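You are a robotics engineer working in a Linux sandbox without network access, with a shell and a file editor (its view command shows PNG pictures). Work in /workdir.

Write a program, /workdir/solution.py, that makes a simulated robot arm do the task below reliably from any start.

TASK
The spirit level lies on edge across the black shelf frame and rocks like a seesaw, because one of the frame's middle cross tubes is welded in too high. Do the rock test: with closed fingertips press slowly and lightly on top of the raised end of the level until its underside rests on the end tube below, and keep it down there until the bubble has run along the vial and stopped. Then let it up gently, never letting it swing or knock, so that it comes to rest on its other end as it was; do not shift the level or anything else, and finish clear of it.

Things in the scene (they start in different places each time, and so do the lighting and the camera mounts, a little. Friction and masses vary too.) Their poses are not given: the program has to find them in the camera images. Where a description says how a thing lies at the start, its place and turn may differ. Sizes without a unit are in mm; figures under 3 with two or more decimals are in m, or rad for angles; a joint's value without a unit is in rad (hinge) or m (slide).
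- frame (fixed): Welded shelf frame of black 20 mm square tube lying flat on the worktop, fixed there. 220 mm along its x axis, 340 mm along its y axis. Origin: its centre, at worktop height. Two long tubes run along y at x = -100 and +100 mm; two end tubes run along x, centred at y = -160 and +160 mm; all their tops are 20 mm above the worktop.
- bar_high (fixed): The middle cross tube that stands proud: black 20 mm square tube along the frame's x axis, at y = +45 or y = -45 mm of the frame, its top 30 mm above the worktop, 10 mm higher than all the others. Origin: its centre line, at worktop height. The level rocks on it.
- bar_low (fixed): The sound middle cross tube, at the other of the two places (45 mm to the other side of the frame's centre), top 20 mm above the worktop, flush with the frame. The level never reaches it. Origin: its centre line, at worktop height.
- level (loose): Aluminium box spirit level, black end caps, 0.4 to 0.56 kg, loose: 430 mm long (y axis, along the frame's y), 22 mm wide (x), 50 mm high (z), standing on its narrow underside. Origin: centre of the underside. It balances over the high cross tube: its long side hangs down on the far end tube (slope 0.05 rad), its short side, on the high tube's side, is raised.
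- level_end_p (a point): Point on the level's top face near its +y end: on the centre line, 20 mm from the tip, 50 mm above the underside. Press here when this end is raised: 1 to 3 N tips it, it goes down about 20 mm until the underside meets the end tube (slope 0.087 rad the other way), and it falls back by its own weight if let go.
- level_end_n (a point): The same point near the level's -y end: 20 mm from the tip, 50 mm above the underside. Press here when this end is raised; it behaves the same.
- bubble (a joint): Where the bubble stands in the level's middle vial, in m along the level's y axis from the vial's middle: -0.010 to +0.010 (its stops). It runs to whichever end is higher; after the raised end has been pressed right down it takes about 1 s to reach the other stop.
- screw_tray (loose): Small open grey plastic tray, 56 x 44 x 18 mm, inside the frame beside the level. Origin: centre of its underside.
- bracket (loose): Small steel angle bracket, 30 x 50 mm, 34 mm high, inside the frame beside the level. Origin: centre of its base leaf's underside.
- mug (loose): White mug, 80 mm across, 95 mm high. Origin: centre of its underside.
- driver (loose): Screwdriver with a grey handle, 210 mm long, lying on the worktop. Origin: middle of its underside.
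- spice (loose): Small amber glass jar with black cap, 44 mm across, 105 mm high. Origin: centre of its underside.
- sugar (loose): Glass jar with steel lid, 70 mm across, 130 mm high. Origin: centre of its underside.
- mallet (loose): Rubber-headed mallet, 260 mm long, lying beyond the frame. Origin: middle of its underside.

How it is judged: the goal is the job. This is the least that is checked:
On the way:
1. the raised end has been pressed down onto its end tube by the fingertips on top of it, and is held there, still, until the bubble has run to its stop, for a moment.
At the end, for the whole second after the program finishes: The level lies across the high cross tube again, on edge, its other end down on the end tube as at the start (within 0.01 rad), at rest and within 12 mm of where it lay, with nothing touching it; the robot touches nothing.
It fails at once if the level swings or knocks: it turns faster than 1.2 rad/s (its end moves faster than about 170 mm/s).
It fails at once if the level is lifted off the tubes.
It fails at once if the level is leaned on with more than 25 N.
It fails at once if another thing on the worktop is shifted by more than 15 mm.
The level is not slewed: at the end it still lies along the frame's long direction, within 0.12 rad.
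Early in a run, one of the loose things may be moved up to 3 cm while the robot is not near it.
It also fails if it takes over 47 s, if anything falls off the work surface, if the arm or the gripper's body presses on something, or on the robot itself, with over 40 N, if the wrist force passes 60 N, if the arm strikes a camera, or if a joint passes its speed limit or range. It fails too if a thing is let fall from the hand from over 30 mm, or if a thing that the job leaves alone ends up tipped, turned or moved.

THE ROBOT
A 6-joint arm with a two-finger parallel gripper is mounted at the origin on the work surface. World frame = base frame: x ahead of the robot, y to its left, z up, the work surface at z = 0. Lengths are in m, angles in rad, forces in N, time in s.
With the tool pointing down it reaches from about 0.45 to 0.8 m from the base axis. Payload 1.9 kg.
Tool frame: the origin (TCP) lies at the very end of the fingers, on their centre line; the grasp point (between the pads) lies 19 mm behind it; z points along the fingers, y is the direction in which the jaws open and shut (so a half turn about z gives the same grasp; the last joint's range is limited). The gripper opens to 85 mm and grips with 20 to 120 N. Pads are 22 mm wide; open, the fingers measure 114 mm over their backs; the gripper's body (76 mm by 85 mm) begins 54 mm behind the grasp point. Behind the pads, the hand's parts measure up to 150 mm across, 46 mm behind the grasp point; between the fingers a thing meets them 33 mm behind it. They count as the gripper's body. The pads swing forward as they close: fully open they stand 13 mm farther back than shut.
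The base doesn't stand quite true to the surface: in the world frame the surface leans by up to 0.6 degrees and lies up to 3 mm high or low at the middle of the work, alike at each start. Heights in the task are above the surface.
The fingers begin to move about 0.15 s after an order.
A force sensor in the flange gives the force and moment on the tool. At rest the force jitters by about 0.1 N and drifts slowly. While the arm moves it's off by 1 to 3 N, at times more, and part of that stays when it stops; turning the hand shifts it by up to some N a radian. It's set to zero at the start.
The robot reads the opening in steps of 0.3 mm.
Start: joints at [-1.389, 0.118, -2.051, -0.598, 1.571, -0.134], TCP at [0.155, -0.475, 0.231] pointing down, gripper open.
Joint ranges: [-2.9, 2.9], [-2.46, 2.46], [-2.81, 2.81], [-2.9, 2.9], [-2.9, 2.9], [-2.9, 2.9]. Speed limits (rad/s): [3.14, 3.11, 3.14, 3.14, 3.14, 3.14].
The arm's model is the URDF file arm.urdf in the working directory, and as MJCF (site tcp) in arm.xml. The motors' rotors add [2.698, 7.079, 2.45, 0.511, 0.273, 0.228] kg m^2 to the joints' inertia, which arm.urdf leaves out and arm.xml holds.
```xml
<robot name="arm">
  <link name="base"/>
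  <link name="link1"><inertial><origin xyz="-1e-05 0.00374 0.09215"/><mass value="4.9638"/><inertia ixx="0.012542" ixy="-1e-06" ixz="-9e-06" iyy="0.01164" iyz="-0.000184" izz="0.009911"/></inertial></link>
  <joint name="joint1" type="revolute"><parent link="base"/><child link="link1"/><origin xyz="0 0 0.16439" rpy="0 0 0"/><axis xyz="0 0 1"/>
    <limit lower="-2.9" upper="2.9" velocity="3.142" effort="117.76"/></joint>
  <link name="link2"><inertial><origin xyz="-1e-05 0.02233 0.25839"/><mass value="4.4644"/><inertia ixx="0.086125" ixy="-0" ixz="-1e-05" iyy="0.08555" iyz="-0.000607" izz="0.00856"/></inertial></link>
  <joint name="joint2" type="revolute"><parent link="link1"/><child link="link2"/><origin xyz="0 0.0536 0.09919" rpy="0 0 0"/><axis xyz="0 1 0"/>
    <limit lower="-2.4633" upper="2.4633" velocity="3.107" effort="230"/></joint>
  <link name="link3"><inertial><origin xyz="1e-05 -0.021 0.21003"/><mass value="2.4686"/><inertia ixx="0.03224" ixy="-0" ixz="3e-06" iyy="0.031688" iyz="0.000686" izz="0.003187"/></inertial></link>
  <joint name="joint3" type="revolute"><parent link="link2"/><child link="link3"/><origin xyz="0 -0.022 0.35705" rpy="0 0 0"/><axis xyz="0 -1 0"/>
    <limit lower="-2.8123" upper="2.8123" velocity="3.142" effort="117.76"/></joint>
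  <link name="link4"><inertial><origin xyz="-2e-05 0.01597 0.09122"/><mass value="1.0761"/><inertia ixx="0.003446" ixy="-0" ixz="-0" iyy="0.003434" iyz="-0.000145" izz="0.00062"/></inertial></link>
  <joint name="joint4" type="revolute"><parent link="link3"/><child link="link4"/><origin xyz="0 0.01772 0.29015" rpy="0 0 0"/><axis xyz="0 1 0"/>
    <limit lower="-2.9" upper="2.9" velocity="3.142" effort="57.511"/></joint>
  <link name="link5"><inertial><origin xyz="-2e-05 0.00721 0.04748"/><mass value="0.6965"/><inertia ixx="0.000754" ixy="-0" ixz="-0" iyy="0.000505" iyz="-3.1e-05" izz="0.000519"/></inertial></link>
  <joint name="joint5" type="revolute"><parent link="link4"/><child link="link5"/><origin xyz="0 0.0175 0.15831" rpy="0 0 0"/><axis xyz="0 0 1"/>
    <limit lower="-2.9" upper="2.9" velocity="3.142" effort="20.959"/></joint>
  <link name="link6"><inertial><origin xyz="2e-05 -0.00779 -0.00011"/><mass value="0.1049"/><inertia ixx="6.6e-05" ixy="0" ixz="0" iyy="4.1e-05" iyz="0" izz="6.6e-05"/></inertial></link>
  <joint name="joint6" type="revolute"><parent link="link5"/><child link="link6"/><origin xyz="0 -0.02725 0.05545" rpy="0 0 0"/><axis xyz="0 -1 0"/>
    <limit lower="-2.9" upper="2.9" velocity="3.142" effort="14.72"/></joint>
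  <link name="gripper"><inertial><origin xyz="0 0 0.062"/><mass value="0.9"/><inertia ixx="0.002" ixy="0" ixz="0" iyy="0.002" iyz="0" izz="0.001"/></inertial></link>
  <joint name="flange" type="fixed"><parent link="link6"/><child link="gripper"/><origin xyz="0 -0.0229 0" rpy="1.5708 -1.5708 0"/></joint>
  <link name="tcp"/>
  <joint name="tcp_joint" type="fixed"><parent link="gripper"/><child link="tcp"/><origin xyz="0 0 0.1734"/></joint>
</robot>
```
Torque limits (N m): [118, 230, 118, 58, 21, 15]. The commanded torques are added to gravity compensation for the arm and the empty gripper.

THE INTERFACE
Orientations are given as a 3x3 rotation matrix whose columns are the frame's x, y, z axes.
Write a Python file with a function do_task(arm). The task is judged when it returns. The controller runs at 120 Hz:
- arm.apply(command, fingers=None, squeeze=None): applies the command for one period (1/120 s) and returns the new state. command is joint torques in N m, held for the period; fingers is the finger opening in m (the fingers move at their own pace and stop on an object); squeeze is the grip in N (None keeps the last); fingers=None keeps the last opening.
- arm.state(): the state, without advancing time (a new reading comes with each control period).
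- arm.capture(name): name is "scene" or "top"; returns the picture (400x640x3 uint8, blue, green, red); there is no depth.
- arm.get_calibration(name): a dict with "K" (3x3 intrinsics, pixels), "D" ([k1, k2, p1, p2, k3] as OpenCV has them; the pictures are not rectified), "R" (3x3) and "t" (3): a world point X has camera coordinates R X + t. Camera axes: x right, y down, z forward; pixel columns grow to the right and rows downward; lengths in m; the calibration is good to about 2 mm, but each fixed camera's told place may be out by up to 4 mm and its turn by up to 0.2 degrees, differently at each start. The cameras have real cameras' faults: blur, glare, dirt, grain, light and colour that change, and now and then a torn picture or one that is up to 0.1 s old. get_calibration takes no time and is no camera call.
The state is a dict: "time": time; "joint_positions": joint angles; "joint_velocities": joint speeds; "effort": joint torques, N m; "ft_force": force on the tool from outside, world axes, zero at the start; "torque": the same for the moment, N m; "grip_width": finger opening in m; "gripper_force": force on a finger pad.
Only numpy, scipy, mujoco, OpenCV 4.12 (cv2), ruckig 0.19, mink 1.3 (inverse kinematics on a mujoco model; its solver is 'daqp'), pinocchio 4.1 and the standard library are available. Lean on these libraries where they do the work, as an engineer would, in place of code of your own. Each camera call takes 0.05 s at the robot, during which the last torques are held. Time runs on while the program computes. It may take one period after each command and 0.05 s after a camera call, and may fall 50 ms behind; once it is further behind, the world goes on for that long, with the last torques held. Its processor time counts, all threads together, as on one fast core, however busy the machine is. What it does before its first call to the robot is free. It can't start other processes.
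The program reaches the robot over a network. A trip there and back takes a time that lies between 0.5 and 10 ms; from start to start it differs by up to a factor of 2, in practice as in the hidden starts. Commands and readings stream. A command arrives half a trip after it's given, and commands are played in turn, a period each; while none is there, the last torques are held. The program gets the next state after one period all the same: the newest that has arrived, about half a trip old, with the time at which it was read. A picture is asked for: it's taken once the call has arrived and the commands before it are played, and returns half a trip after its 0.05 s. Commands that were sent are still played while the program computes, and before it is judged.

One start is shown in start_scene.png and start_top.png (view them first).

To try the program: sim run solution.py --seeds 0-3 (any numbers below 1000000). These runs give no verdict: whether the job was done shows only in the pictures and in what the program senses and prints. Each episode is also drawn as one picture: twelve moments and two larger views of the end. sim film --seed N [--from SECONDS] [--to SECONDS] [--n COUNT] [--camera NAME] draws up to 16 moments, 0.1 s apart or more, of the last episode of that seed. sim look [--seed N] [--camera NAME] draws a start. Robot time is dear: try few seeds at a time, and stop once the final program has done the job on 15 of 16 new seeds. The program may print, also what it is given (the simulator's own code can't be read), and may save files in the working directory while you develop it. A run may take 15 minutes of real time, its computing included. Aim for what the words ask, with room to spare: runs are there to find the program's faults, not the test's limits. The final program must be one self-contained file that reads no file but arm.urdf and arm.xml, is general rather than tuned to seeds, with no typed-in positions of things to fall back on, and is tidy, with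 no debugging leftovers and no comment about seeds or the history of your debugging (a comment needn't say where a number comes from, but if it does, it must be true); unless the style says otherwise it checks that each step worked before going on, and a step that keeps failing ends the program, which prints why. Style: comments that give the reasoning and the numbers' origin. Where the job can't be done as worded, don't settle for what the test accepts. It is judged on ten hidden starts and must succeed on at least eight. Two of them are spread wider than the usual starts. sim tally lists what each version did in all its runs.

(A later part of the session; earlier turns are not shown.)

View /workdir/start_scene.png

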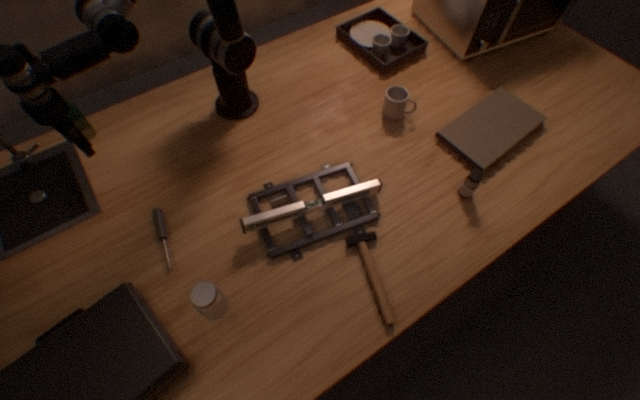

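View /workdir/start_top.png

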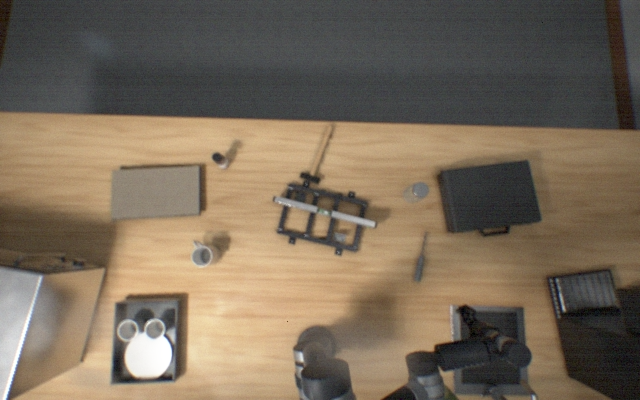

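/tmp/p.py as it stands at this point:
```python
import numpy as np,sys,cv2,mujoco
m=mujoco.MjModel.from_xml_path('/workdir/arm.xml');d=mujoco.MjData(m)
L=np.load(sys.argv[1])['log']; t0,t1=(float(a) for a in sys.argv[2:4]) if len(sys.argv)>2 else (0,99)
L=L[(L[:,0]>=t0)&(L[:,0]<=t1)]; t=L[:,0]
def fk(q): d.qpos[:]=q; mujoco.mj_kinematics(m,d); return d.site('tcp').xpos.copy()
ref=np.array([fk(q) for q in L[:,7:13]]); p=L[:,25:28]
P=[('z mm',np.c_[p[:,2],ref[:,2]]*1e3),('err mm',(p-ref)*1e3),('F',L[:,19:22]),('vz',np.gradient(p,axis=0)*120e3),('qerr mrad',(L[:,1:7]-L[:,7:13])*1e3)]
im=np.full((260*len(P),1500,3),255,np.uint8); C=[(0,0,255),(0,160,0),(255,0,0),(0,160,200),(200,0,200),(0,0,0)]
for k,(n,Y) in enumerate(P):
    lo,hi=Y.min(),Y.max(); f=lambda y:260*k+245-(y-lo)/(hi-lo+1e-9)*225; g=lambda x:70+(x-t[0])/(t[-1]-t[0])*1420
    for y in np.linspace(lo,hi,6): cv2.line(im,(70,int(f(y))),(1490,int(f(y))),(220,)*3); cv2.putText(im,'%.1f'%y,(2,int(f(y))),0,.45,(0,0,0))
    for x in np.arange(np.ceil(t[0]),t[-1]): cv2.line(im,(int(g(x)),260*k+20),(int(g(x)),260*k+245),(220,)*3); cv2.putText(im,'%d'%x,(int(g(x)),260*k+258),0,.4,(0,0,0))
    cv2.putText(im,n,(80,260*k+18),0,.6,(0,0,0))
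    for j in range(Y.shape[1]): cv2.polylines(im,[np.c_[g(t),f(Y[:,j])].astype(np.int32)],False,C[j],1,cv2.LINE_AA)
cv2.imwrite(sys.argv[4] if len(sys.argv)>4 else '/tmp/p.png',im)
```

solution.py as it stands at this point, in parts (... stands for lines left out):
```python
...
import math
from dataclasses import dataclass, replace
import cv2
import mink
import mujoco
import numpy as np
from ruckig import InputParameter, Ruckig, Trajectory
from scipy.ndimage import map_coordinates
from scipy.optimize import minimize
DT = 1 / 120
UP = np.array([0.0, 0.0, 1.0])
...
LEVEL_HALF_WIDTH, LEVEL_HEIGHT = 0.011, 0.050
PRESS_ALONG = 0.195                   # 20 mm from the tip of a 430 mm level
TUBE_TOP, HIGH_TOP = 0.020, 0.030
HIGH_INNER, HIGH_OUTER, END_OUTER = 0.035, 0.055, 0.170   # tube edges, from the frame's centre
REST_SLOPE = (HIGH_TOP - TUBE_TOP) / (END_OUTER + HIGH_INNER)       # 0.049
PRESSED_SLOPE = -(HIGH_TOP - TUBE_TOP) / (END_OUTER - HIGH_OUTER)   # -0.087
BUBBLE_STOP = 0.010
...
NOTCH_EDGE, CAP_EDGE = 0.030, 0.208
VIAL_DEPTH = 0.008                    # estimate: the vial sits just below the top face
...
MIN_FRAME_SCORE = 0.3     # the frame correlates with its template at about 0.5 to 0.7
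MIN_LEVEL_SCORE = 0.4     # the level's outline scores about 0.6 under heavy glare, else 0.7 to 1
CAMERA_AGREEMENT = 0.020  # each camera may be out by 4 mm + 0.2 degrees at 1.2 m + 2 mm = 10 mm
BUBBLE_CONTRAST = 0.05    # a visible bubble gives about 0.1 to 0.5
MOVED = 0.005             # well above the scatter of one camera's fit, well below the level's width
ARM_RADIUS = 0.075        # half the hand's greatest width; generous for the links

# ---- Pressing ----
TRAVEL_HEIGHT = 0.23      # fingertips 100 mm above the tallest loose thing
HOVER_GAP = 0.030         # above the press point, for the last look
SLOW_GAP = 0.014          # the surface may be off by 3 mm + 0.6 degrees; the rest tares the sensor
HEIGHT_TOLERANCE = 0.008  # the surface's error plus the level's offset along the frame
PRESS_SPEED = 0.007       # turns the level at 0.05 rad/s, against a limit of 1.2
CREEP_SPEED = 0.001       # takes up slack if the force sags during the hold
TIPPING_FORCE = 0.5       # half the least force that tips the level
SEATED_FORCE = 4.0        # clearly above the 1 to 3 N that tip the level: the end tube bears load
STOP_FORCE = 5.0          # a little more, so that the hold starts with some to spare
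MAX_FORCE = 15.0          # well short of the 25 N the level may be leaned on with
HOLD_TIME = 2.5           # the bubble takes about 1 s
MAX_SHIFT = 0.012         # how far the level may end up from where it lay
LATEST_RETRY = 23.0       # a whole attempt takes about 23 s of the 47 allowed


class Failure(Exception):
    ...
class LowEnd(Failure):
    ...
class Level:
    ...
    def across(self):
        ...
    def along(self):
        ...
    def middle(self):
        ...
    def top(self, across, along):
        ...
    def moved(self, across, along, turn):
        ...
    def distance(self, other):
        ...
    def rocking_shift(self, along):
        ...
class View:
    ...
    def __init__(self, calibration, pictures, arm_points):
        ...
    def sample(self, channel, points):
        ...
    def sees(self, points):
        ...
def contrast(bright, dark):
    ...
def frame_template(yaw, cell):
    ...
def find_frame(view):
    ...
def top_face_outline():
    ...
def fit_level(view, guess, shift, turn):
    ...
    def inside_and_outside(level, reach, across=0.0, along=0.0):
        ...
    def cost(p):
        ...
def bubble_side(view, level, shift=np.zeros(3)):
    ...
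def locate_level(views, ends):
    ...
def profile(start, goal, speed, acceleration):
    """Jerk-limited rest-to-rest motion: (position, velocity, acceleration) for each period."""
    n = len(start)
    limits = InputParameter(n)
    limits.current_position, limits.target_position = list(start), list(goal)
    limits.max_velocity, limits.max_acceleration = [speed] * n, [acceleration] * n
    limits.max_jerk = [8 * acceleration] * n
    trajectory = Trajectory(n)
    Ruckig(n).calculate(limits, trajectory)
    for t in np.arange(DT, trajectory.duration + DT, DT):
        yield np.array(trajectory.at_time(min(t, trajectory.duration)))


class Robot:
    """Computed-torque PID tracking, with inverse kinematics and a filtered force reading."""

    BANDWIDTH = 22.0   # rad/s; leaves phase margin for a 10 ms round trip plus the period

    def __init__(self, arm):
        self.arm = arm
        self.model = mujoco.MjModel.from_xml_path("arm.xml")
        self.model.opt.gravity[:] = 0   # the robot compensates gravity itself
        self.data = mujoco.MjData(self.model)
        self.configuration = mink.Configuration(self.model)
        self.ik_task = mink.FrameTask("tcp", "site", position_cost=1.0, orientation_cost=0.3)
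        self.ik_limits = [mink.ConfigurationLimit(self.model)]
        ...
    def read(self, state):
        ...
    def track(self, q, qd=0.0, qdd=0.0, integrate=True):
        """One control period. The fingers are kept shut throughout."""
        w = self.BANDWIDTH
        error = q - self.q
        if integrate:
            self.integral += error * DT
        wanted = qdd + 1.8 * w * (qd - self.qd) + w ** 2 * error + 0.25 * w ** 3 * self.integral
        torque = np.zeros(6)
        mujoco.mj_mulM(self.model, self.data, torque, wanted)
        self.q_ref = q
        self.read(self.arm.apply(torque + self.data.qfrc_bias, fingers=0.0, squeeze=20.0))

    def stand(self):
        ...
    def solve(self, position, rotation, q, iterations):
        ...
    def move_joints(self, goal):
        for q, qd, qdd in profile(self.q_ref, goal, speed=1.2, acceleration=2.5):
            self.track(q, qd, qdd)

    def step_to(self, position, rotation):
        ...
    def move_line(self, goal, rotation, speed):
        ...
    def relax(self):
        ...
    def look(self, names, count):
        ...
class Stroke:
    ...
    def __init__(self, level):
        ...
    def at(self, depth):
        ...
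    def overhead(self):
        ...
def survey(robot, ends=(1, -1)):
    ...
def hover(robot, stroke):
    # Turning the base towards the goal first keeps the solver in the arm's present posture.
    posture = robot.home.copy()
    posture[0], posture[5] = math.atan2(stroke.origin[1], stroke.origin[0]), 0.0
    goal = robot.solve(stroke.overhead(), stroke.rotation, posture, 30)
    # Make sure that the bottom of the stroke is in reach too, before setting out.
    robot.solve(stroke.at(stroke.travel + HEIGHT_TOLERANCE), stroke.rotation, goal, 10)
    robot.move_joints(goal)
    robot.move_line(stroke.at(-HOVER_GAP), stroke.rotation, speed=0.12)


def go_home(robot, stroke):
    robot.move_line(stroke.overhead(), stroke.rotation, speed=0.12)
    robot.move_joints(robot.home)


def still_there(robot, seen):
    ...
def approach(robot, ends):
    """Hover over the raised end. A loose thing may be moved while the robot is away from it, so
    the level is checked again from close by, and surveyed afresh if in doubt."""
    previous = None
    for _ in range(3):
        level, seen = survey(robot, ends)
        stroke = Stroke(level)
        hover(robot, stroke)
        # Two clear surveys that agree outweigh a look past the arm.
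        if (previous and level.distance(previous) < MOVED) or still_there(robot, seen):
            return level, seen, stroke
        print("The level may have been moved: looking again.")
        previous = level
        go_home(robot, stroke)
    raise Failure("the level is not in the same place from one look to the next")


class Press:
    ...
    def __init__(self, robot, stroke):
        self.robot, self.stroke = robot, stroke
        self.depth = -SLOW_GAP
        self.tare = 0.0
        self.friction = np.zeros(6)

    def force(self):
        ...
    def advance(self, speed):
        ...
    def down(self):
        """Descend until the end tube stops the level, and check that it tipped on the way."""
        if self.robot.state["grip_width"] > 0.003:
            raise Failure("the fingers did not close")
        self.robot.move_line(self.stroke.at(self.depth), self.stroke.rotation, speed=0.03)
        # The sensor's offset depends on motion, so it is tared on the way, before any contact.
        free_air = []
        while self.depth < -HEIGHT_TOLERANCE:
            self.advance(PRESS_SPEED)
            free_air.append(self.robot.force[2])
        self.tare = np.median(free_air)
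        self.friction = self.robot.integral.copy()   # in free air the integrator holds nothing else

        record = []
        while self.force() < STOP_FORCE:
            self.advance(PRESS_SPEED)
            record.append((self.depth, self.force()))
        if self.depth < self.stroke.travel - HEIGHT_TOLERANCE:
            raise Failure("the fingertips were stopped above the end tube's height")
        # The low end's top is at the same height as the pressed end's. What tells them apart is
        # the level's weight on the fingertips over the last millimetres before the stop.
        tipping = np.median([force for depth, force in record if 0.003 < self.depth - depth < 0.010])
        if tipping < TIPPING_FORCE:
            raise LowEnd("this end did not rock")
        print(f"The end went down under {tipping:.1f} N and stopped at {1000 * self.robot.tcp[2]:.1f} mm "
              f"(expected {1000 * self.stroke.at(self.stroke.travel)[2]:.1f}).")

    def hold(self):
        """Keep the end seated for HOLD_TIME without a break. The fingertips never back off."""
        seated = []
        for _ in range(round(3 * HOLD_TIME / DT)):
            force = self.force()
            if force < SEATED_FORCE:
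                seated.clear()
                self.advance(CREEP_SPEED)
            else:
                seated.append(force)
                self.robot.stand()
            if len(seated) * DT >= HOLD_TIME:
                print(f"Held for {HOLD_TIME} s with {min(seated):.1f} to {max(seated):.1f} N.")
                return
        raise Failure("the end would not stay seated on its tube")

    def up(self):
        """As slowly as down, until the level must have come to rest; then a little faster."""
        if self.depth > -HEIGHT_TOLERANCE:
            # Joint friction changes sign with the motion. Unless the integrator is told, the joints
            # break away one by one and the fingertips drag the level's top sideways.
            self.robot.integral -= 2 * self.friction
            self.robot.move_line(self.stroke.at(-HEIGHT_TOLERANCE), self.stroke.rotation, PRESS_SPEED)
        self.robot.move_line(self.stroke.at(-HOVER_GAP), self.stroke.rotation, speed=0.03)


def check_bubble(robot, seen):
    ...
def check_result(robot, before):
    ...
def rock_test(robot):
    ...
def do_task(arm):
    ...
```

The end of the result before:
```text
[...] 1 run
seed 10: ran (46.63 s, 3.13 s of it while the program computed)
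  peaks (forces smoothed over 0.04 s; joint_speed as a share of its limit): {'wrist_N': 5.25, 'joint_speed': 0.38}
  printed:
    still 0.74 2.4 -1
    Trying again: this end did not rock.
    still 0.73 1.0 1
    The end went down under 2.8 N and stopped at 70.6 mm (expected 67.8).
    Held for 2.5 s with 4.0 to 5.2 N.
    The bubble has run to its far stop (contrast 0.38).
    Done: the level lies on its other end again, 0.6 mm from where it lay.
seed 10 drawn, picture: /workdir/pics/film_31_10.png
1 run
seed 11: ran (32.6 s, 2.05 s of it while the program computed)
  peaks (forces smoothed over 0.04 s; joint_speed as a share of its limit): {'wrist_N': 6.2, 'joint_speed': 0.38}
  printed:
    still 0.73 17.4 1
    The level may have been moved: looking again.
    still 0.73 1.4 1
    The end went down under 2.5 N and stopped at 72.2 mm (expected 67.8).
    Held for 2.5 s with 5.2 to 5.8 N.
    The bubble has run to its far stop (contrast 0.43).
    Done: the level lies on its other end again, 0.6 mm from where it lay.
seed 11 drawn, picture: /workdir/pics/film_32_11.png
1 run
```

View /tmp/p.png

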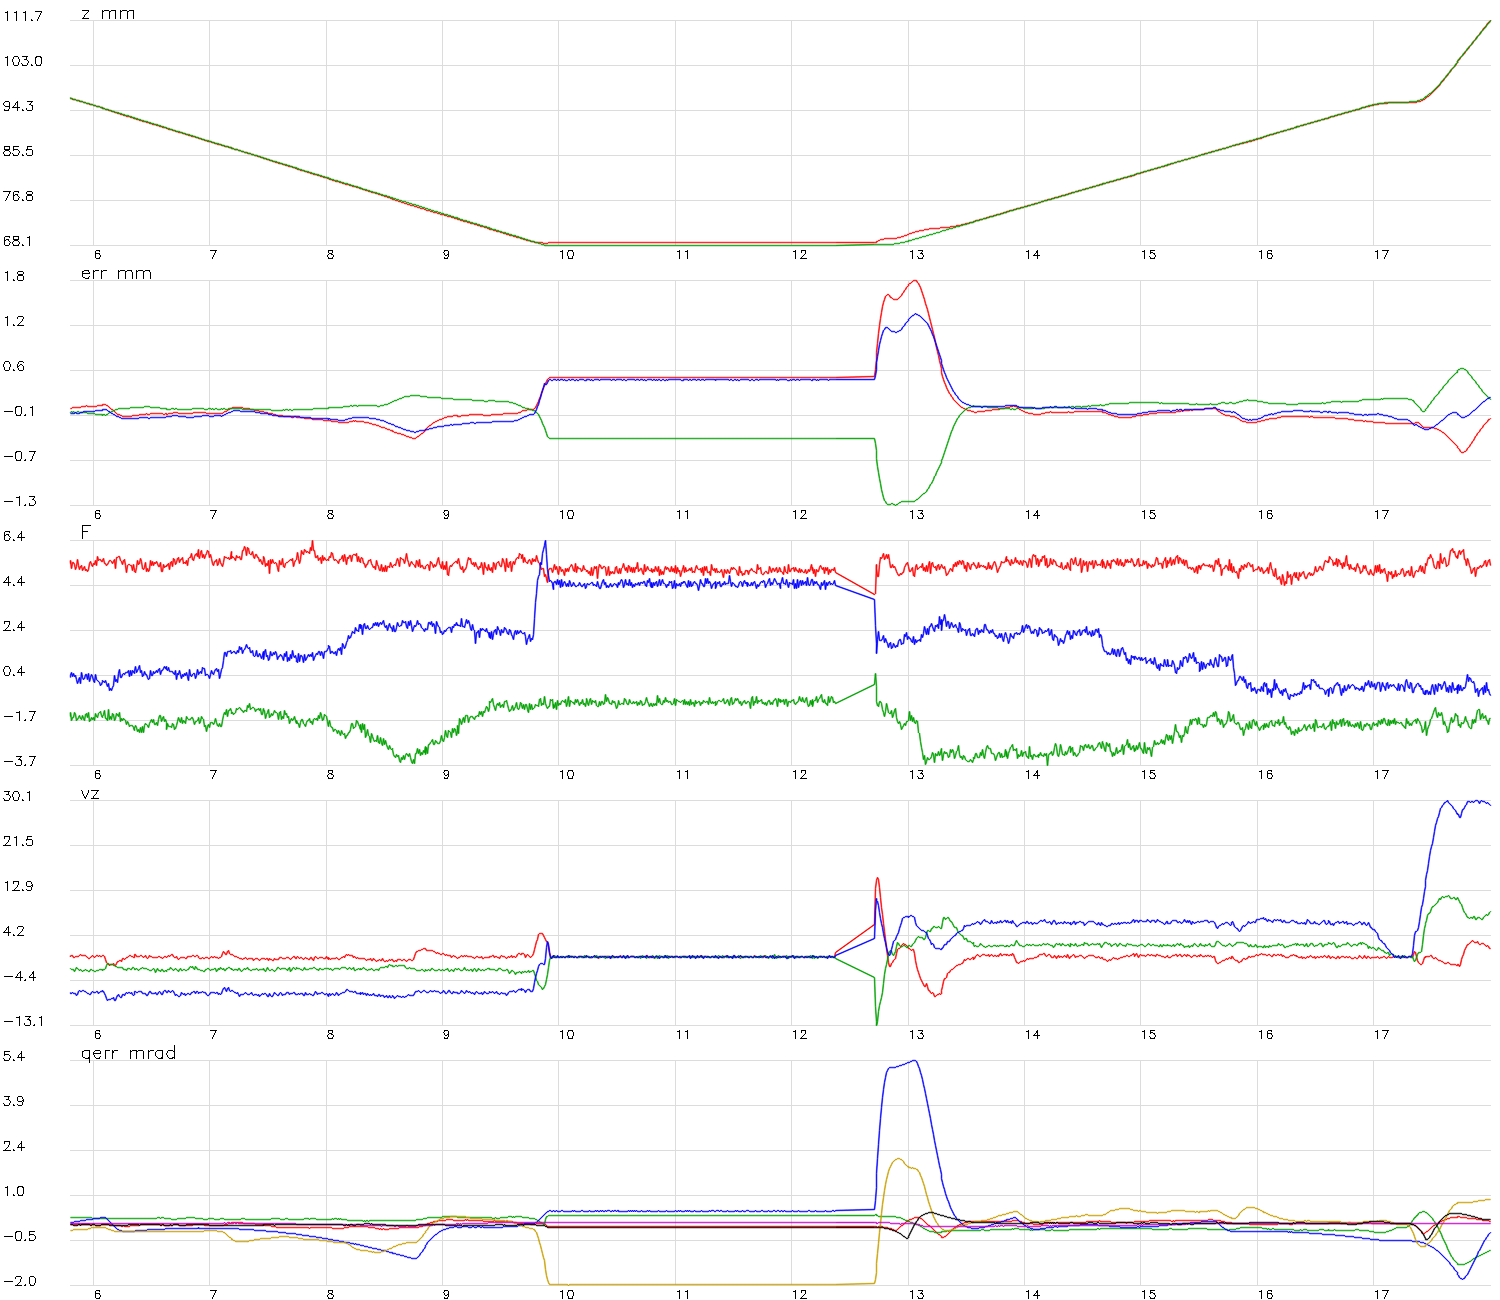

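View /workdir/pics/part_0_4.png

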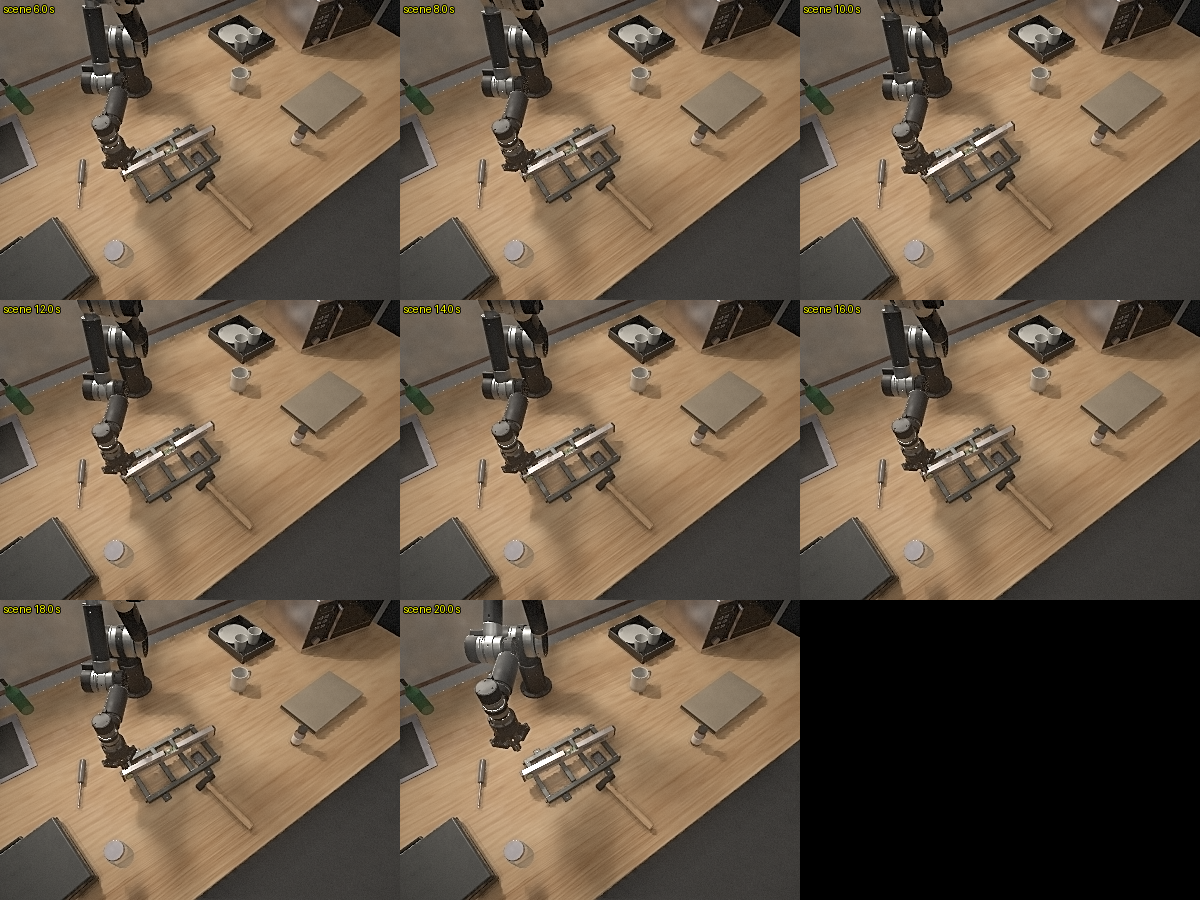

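```bash
cd /workdir; cat > /tmp/f.py <<'E'
import numpy as np,mujoco,glob
m=mujoco.MjModel.from_xml_path('/workdir/arm.xml');d=mujoco.MjData(m)
np.set_printoptions(precision=2,suppress=True,linewidth=150)
for f in sorted(glob.glob('logs/*.npz')):
    L=np.load(f)['log']; q=L[:,1:7];qd=L[:,13:19];z=L[:,27]
    I=L[:,35:41]; qr=L[:,7:13]; out=[];G=[]
    for k in range(len(L)):
        d.qpos[:]=q[k];d.qvel[:]=0;mujoco.mj_forward(m,d);G.append(d.qfrc_bias.copy());t=np.zeros(6)
        mujoco.mj_mulM(m,d,t,.25*22**3*I[k]+22**2*(qr[k]-q[k]));out.append(t)
    out=np.array(out);G=np.array(G);qdd=np.gradient(np.gradient(qr,axis=0),axis=0)*120**2
    print(f)
    for s in (1,-1):
        r=[]
        for j in range(6):
            ok=(s*qd[:,j]>.002)&(abs(qd[:,j])<.04)&(z>.073)&(z<.1)&(abs(qdd).max(1)<.05)
            if j in(1,2,3): ok&=z>.092
            r.append(np.median(out[ok,j]) if ok.sum()>15 else np.nan)
        print('  ',np.array(r),G[z<.1].mean(0) if s>0 else '')
E
python /tmp/f.py
```

```text
logs/l000.npz
   [5.64 8.88 4.71 2.65  nan 0.7 ] [  0.   -20.62   7.63  -4.48  -0.    -0.  ]
   [-5.85 -8.85 -4.72 -2.65   nan -0.7 ] 
logs/l001.npz
   [5.84 9.17 4.84 2.66  nan 0.7 ] [  0.   -27.33  10.62  -4.48  -0.    -0.  ]
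   [-5.91 -9.11 -4.85 -2.66   nan -0.7 ] 
logs/l002.npz
   [5.68 8.96  nan 2.66  nan 0.7 ] [  0.   -25.16   9.76  -4.48  -0.    -0.  ]
   [-5.61 -9.02 -5.14 -2.66   nan -0.7 ] 
logs/l003.npz
   [5.91 9.4  5.02 2.67  nan 0.7 ] [  0.   -34.01  13.21  -4.48  -0.    -0.  ]
   [-5.97 -9.36 -4.98 -2.67   nan -0.7 ] 
logs/l004.npz
   [5.87 9.2  5.22 2.63  nan 0.7 ] [  0.   -29.13  11.4   -4.48  -0.     0.  ]
   [-6.05 -9.3    nan -2.66   nan -0.7 ] 
logs/l005.npz
   [5.79 8.99  nan 2.66  nan 0.7 ] [  0.   -25.16   9.77  -4.48  -0.    -0.  ]
   [-5.6  -9.   -5.16 -2.66   nan -0.7 ] 
logs/l006.npz
   [5.62 9.13 4.84 2.66  nan 0.7 ] [  0.   -27.22  10.66  -4.48  -0.     0.  ]
   [-5.64 -9.19 -4.84 -2.66   nan -0.7 ] 
logs/l007.npz
   [5.56 9.3  4.97 2.65  nan 0.7 ] [  0.   -32.19  12.62  -4.48  -0.     0.  ]
   [-5.66 -9.4  -4.94 -2.66   nan -0.7 ]
```

```bash
cd /workdir; python - <<'E'
s=open('solution.py').read()
def rep(a,b,n=1):
    global s
    assert s.count(a)==n,a
    s=s.replace(a,b)
rep('''        self.friction = np.zeros(6)
''','')
rep('''        self.friction = self.robot.integral.copy()   # in free air the integrator holds nothing else
''','')
i=s.index("            # Joint friction changes sign"); j=s.index("            self.robot.move_line(self.stroke.at(-HEIGHT_TOL"); s=s[:i]+s[j:]
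rep('''plus the period
''','''plus the period
    # Coulomb friction in N m, measured in slow free motion (joint 5 does not move in this job).
    # Without it the joints would break away one by one and drag the level's top sideways.
    FRICTION = np.array([5.6, 8.9, 4.7, 2.6, 0.0, 0.7])
''')
rep('''        self.q_ref = q
        self.read(self.arm.apply(torque + self.data.qfrc_bias,''','''        torque += self.data.qfrc_bias + self.FRICTION * np.tanh(qd / 0.001)
        self.q_ref = q
        self.read(self.arm.apply(torque,''')
rep("SLOW_GAP = 0.014          # the surface may be off by 3 mm + 0.6 degrees; the rest tares the sensor\nHEIGHT_TOLERANCE = 0.008  # the surface's error plus the level's offset along the frame",
    "HEIGHT_TOLERANCE = 0.010  # the surface (3 mm + 0.6 degrees over 0.4 m) and the level's offset\nSLOW_GAP = 0.015          # the slow descent starts here; its first 5 mm tare the force sensor")
rep("PRESS_SPEED = 0.007       # turns the level at 0.05 rad/s","PRESS_SPEED = 0.008       # turns the level at 0.06 rad/s")
rep("SEATED_FORCE = 4.0 ","SEATED_FORCE = 4.5 ")
rep("STOP_FORCE = 5.0 ","STOP_FORCE = 6.0 ")
rep("speed=0.12","speed=0.2",2)
rep("speed=1.2, acceleration=2.5","speed=1.4, acceleration=3.0")
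i=s.index("        seated = []\n"); j=s.index("    def up(")
s=s[:i]+'''        for _ in range(3):
            while self.force() < STOP_FORCE:
                self.advance(CREEP_SPEED)
            forces = []
            while self.force() > SEATED_FORCE:
                forces.append(self.force())
                self.robot.stand()
                if len(forces) * DT >= HOLD_TIME:
                    print(f"Held for {HOLD_TIME} s with {min(forces):.1f} to {max(forces):.1f} N.")
                    return
        raise Failure("the end would not stay seated on its tube")

'''+s[j:]
open('solution.py','w').write(s)
E
cat solution.py tail.py > dev.py; sim run dev.py --seeds 4;  python /tmp/p.py logs/l008.npz 4.5 17.5
```

View /tmp/p.png

```text
seed 4: ran (22.17 s, 1.22 s of it while the program computed)
  peaks (forces smoothed over 0.04 s; joint_speed as a share of its limit): {'wrist_N': 6.77, 'joint_speed': 0.42}
  printed:
    still 0.74 1.4 -1
    The end went down under 2.3 N and stopped at 68.5 mm (expected 67.8).
    Held for 2.5 s with 6.1 to 7.1 N.
    The bubble has run to its far stop (contrast 0.45).
    Done: the level lies on its other end again, 0.1 mm from where it lay.
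seed 4 drawn, picture: /workdir/pics/film_33_4.png
1 run
```

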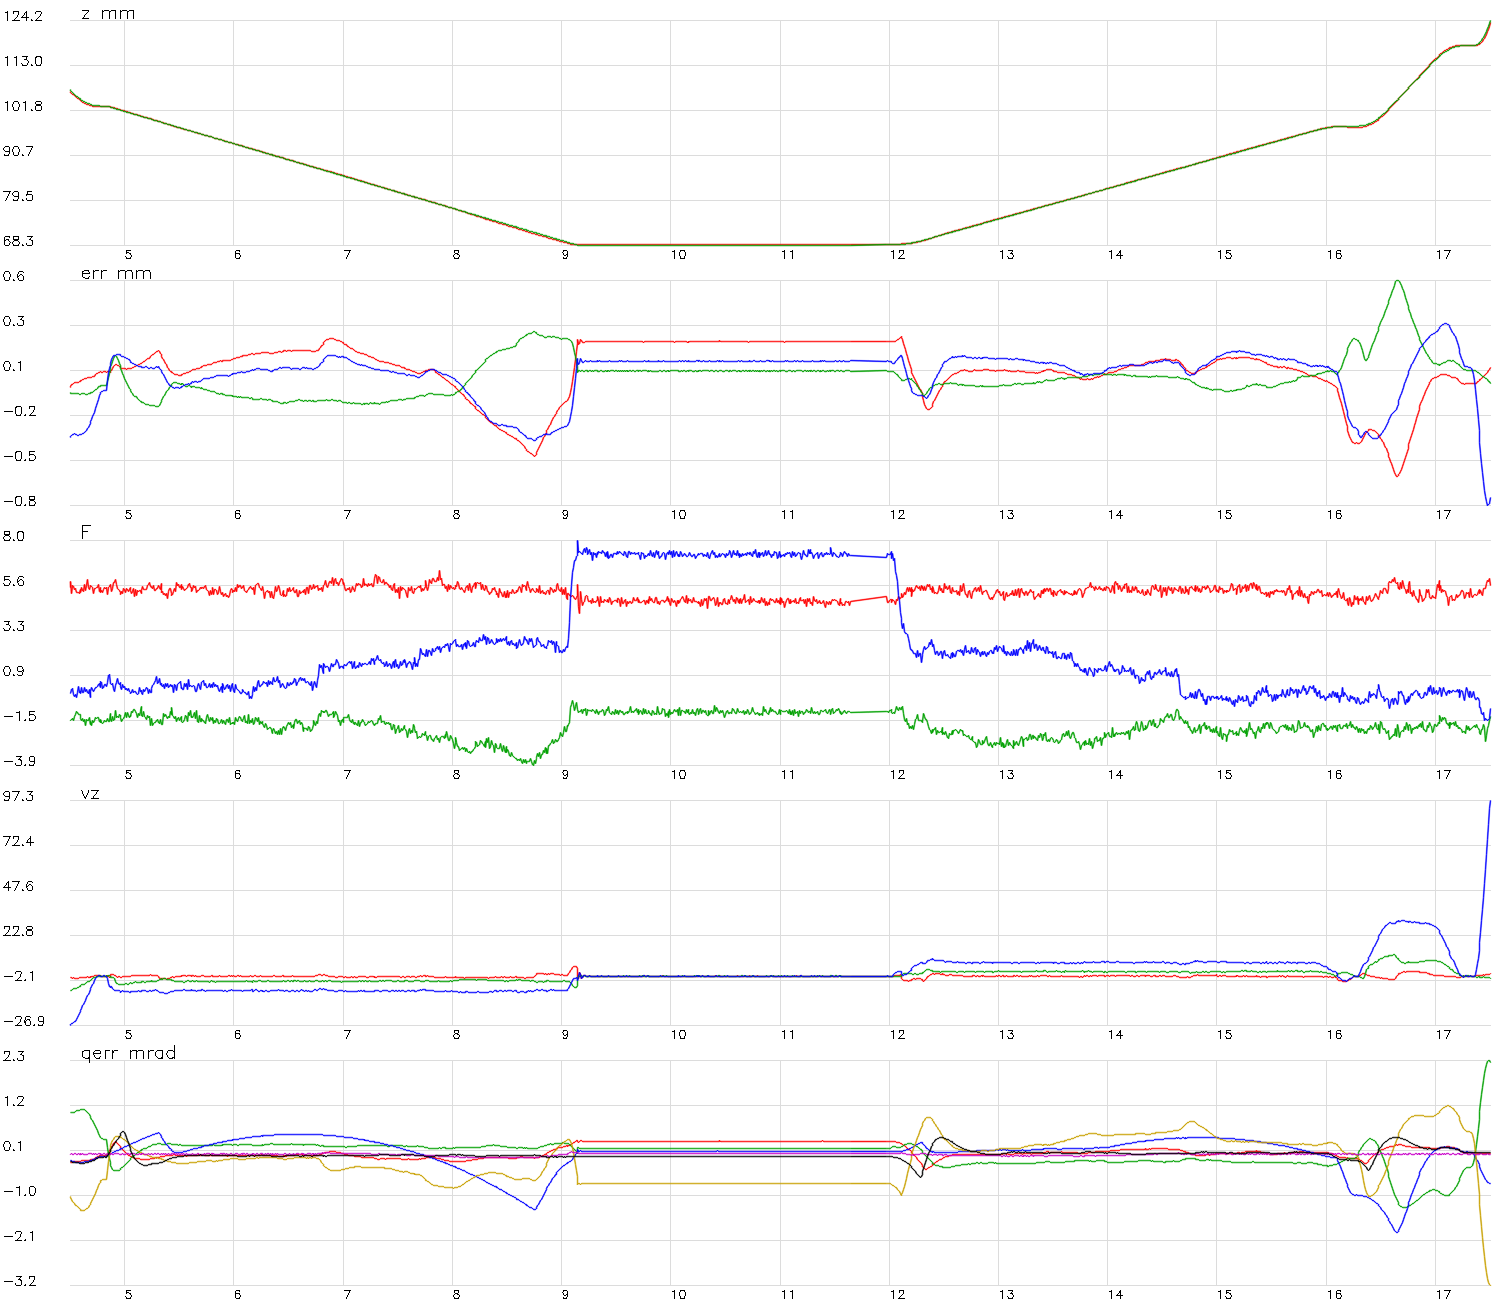

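```bash
cd /workdir; sed -i 's/^SEATED_FORCE = 4.5 /SEATED_FORCE = 4.0 /; s/^STOP_FORCE = 6.0 /STOP_FORCE = 5.0 /' solution.py; sed -n 1,70p solution.py; awk 'length>110{print FILENAME": "FNR}' solution.py; sim run solution.py --seeds 100-107
```

```text
"""Rock test of a spirit level that lies across a frame with one cross tube too high.

1. Find the frame, the level and its raised end in both cameras.
2. Bring the closed fingertips above that end and make sure the level has not been moved.
3. Press down slowly until the force shows that the end tube has stopped the level.
4. Hold while the bubble runs, then back out along the same line, so that the level rises
   against the fingertips and never falls freely.
5. Withdraw and check that the level lies as it did.

Units are m, rad, N and s.
"""
import math
from dataclasses import dataclass, replace

import cv2
import mink
import mujoco
import numpy as np
from ruckig import InputParameter, Ruckig, Trajectory
from scipy.ndimage import map_coordinates
from scipy.optimize import minimize

DT = 1 / 120
UP = np.array([0.0, 0.0, 1.0])

# ---- Geometry, from the task description ----
LEVEL_HALF_WIDTH, LEVEL_HEIGHT = 0.011, 0.050
PRESS_ALONG = 0.195                   # 20 mm from the tip of a 430 mm level
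TUBE_TOP, HIGH_TOP = 0.020, 0.030
HIGH_INNER, HIGH_OUTER, END_OUTER = 0.035, 0.055, 0.170   # tube edges, from the frame's centre
REST_SLOPE = (HIGH_TOP - TUBE_TOP) / (END_OUTER + HIGH_INNER)       # 0.049
PRESSED_SLOPE = -(HIGH_TOP - TUBE_TOP) / (END_OUTER - HIGH_OUTER)   # -0.087
BUBBLE_STOP = 0.010
# Read off rectified pictures: the bright top face runs from the vial's notch to the black caps.
NOTCH_EDGE, CAP_EDGE = 0.030, 0.208
VIAL_DEPTH = 0.008                    # estimate: the vial sits just below the top face

# ---- Seeing ----
MIN_FRAME_SCORE = 0.3     # the frame correlates with its template at about 0.5 to 0.7
MIN_LEVEL_SCORE = 0.4     # the level's outline scores about 0.6 under heavy glare, else 0.7 to 1
CAMERA_AGREEMENT = 0.020  # each camera may be out by 4 mm + 0.2 degrees at 1.2 m + 2 mm = 10 mm
BUBBLE_CONTRAST = 0.05    # a visible bubble gives about 0.1 to 0.5
MOVED = 0.005             # well above the scatter of one camera's fit, well below the level's width
ARM_RADIUS = 0.075        # half the hand's greatest width; generous for the links

# ---- Pressing ----
TRAVEL_HEIGHT = 0.23      # fingertips 100 mm above the tallest loose thing
HOVER_GAP = 0.030         # above the press point, for the last look
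HEIGHT_TOLERANCE = 0.010  # the surface (3 mm + 0.6 degrees over 0.4 m) and the level's offset
SLOW_GAP = 0.015          # the slow descent starts here; its first 5 mm tare the force sensor
PRESS_SPEED = 0.008       # turns the level at 0.06 rad/s, against a limit of 1.2
CREEP_SPEED = 0.001       # takes up slack if the force sags during the hold
TIPPING_FORCE = 0.5       # half the least force that tips the level
SEATED_FORCE = 4.0        # clearly above the 1 to 3 N that tip the level: the end tube bears load
STOP_FORCE = 5.0          # a little more, so that the hold starts with some to spare
MAX_FORCE = 15.0          # well short of the 25 N the level may be leaned on with
HOLD_TIME = 2.5           # the bubble takes about 1 s
MAX_SHIFT = 0.012         # how far the level may end up from where it lay
LATEST_RETRY = 23.0       # a whole attempt takes about 23 s of the 47 allowed


class Failure(Exception):
    """A step did not work; the message says why."""


class LowEnd(Failure):
    """The end that was pressed was already down."""


# --------------------------------------------------------------------------------------------
solution.py: 355
seed 100: ran (22.93 s, 1.53 s of it while the program computed)
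  peaks (forces smoothed over 0.04 s; joint_speed as a share of its limit): {'wrist_N': 6.19, 'joint_speed': 0.45}
  printed:
    The end went down under 1.1 N and stopped at 67.4 mm (expected 67.8).
    Held for 2.5 s with 5.3 to 6.2 N.
    The bubble has run to its far stop (contrast 0.50).
    Done: the level lies on its other end again, 0.3 mm from where it lay.
seed 101: ran (23.32 s, 1.66 s of it while the program computed)
  peaks (forces smoothed over 0.04 s; joint_speed as a share of its limit): {'wrist_N': 6.66, 'joint_speed': 0.45}
  printed:
    The end went down under 1.5 N and stopped at 69.2 mm (expected 67.8).
    Held for 2.5 s with 5.2 to 6.8 N.
    The bubble has run to its far stop (contrast 0.56).
    Done: the level lies on its other end again, 0.2 mm from where it lay.
seed 102: ran (22.4 s, 1.43 s of it while the program computed)
  peaks (forces smoothed over 0.04 s; joint_speed as a share of its limit): {'wrist_N': 7.93, 'joint_speed': 0.45}
  printed:
    The end went down under 2.7 N and stopped at 69.2 mm (expected 67.8).
    Held for 2.5 s with 5.3 to 8.0 N.
    The bubble has run to its far stop (contrast 0.68).
    Done: the level lies on its other end again, 0.5 mm from where it lay.
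seed 103: ran (23.32 s, 1.52 s of it while the program computed)
  peaks (forces smoothed over 0.04 s; joint_speed as a share of its limit): {'wrist_N': 7.0, 'joint_speed': 0.45}
  printed:
    The end went down under 2.3 N and stopped at 70.9 mm (expected 67.8).
    Held for 2.5 s with 5.2 to 6.8 N.
    The bubble has run to its far stop (contrast 0.53).
    Done: the level lies on its other end again, 0.5 mm from where it lay.
seed 104: ran (23.19 s, 1.6 s of it while the program computed)
  peaks (forces smoothed over 0.04 s; joint_speed as a share of its limit): {'wrist_N': 8.23, 'joint_speed': 0.45}
  printed:
    The end went down under 2.2 N and stopped at 70.7 mm (expected 67.8).
    Held for 2.5 s with 5.2 to 8.3 N.
    The bubble has run to its far stop (contrast 0.61).
    Done: the level lies on its other end again, 0.7 mm from where it lay.
seed 105: ran (23.32 s, 1.99 s of it while the program computed)
  peaks (forces smoothed over 0.04 s; joint_speed as a share of its limit): {'wrist_N': 6.04, 'joint_speed': 0.45}
  printed:
    The end went down under 1.6 N and stopped at 69.1 mm (expected 67.8).
    Held for 2.5 s with 5.2 to 6.1 N.
    The bubble has run to its far stop (contrast 0.58).
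    Done: the level lies on its other end again, 0.0 mm from where it lay.
seed 106: ran (22.97 s, 1.44 s of it while the program computed)
  peaks (forces smoothed over 0.04 s; joint_speed as a share of its limit): {'wrist_N': 6.69, 'joint_speed': 0.45}
  printed:
    The end went down under 1.7 N and stopped at 69.8 mm (expected 67.8).
    Held for 2.5 s with 5.3 to 6.7 N.
    The bubble has run to its far stop (contrast 0.74).
    Done: the level lies on its other end again, 0.1 mm from where it lay.
seed 107: ran (23.17 s, 1.45 s of it while the program computed)
  peaks (forces smoothed over 0.04 s; joint_speed as a share of its limit): {'wrist_N': 6.47, 'joint_speed': 0.45}
  printed:
    The end went down under 1.5 N and stopped at 70.1 mm (expected 67.8).
    Held for 2.5 s with 5.0 to 6.3 N.
    The bubble has run to its far stop (contrast 0.48).
    Done: the level lies on its other end again, 0.1 mm from where it lay.
seed 100 drawn, picture: /workdir/pics/film_41_100.png
seed 101 drawn, picture: /workdir/pics/film_41_101.png
seed 102 drawn, picture: /workdir/pics/film_41_102.png
seed 103 drawn, picture: /workdir/pics/film_41_103.png
seed 104 drawn, picture: /workdir/pics/film_41_104.png
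seed 105 drawn, picture: /workdir/pics/film_41_105.png
seed 106 drawn, picture: /workdir/pics/film_41_106.png
seed 107 drawn, picture: /workdir/pics/film_41_107.png
8 run
```

```bash
cd /workdir; sim run solution.py --seeds 108-115 | grep -v drawn; sim tally
```

View /workdir/pics/film_41_104.png

```text
seed 108: ran (22.67 s, 1.48 s of it while the program computed)
  peaks (forces smoothed over 0.04 s; joint_speed as a share of its limit): {'wrist_N': 6.85, 'joint_speed': 0.45}
  printed:
    The end went down under 2.5 N and stopped at 71.0 mm (expected 67.8).
    Held for 2.5 s with 5.1 to 6.8 N.
    The bubble has run to its far stop (contrast 0.44).
    Done: the level lies on its other end again, 0.2 mm from where it lay.
seed 109: ran (23.26 s, 1.51 s of it while the program computed)
  peaks (forces smoothed over 0.04 s; joint_speed as a share of its limit): {'wrist_N': 6.08, 'joint_speed': 0.45}
  printed:
    The end went down under 1.5 N and stopped at 71.6 mm (expected 67.8).
    Held for 2.5 s with 5.1 to 6.8 N.
    The bubble has run to its far stop (contrast 0.66).
    Done: the level lies on its other end again, 0.2 mm from where it lay.
seed 110: ran (22.52 s, 1.44 s of it while the program computed)
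  peaks (forces smoothed over 0.04 s; joint_speed as a share of its limit): {'wrist_N': 7.55, 'joint_speed': 0.45}
  printed:
    The end went down under 2.8 N and stopped at 69.7 mm (expected 67.8).
    Held for 2.5 s with 5.3 to 7.6 N.
    The bubble has run to its far stop (contrast 0.54).
    Done: the level lies on its other end again, 0.4 mm from where it lay.
seed 111: ran (23.07 s, 1.58 s of it while the program computed)
  peaks (forces smoothed over 0.04 s; joint_speed as a share of its limit): {'wrist_N': 6.82, 'joint_speed': 0.45}
  printed:
    The end went down under 2.3 N and stopped at 70.2 mm (expected 67.8).
    Held for 2.5 s with 5.0 to 7.0 N.
    The bubble has run to its far stop (contrast 0.62).
    Done: the level lies on its other end again, 0.5 mm from where it lay.
seed 112: ran (23.47 s, 1.52 s of it while the program computed)
  peaks (forces smoothed over 0.04 s; joint_speed as a share of its limit): {'wrist_N': 6.11, 'joint_speed': 0.45}
  printed:
    The end went down under 1.0 N and stopped at 69.9 mm (expected 67.8).
    Held for 2.5 s with 5.0 to 6.3 N.
    The bubble has run to its far stop (contrast 0.78).
    Done: the level lies on its other end again, 0.2 mm from where it lay.
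seed 113: ran (22.87 s, 1.52 s of it while the program computed)
  peaks (forces smoothed over 0.04 s; joint_speed as a share of its limit): {'wrist_N': 6.81, 'joint_speed': 0.42}
  printed:
    The end went down under 1.3 N and stopped at 67.6 mm (expected 67.8).
    Held for 2.5 s with 5.1 to 6.6 N.
    The bubble has run to its far stop (contrast 0.30).
    Done: the level lies on its other end again, 0.3 mm from where it lay.
seed 114: ran (22.94 s, 1.45 s of it while the program computed)
  peaks (forces smoothed over 0.04 s; joint_speed as a share of its limit): {'wrist_N': 6.61, 'joint_speed': 0.45}
  printed:
    The end went down under 1.7 N and stopped at 70.1 mm (expected 67.8).
    Held for 2.5 s with 5.0 to 6.2 N.
    The bubble has run to its far stop (contrast 0.73).
    Done: the level lies on its other end again, 0.2 mm from where it lay.
seed 115: ran (22.78 s, 1.49 s of it while the program computed)
  peaks (forces smoothed over 0.04 s; joint_speed as a share of its limit): {'wrist_N': 5.74, 'joint_speed': 0.45}
  printed:
    The end went down under 1.4 N and stopped at 67.8 mm (expected 67.8).
    Held for 2.5 s with 5.0 to 5.9 N.
    The bubble has run to its far stop (contrast 0.64).
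    Done: the level lies on its other end again, 0.3 mm from where it lay.
8 run
version 1, grab.py: 2 runs, on seeds 0-1; peak wrist force 0 N, highest fall 0 mm, largest shift of a thing to be left alone 0 mm
version 2, grab.py: 22 runs, on seeds 2-23; peak wrist force 0 N, highest fall 0 mm, largest shift of a thing to be left alone 0 mm
version 3, dev.py: 1 runs, on seeds 0; peak wrist force 10 N, highest fall 0 mm, largest shift of a thing to be left alone 0 mm
version 4, dev.py: 4 runs, on seeds 1,4,18,21; peak wrist force 6 N, highest fall 0 mm, largest shift of a thing to be left alone 0 mm
version 5, dev.py: 1 runs, on seeds 4; peak wrist force 5 N, highest fall 0 mm, largest shift of a thing to be left alone 1 mm
version 6, f1.py: 1 runs, on seeds 10; peak wrist force 5 N, highest fall 0 mm, largest shift of a thing to be left alone 1 mm
version 7, f2.py: 1 runs, on seeds 11; peak wrist force 6 N, highest fall 0 mm, largest shift of a thing to be left alone 0 mm
version 8, dev.py: 1 runs, on seeds 4; peak wrist force 7 N, highest fall 0 mm, largest shift of a thing to be left alone 0 mm
version 9, solution.py as it stands: 16 runs, on seeds 100-115; peak wrist force 8 N, highest fall 0 mm, largest shift of a thing to be left alone 0 mm
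```

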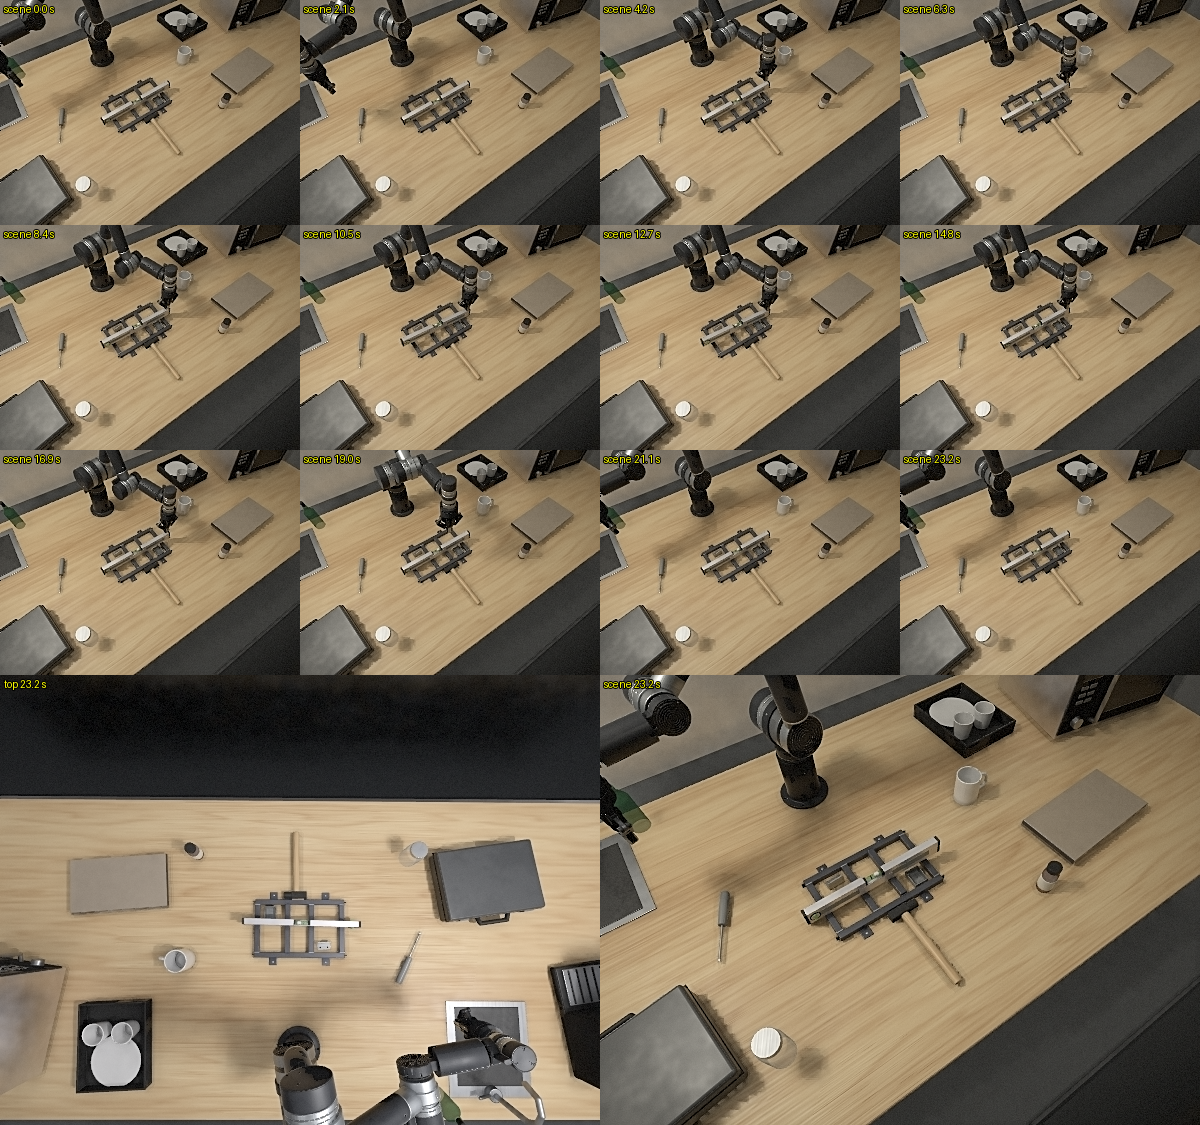

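```bash
cd /workdir; rm -rf dev.py f1.py f2.py fault.py tail.py grab.py vis.py data logs __pycache__; ls
```

```text
arm.urdf
arm.xml
pics
solution.py
start_scene.png
start_top.png
```

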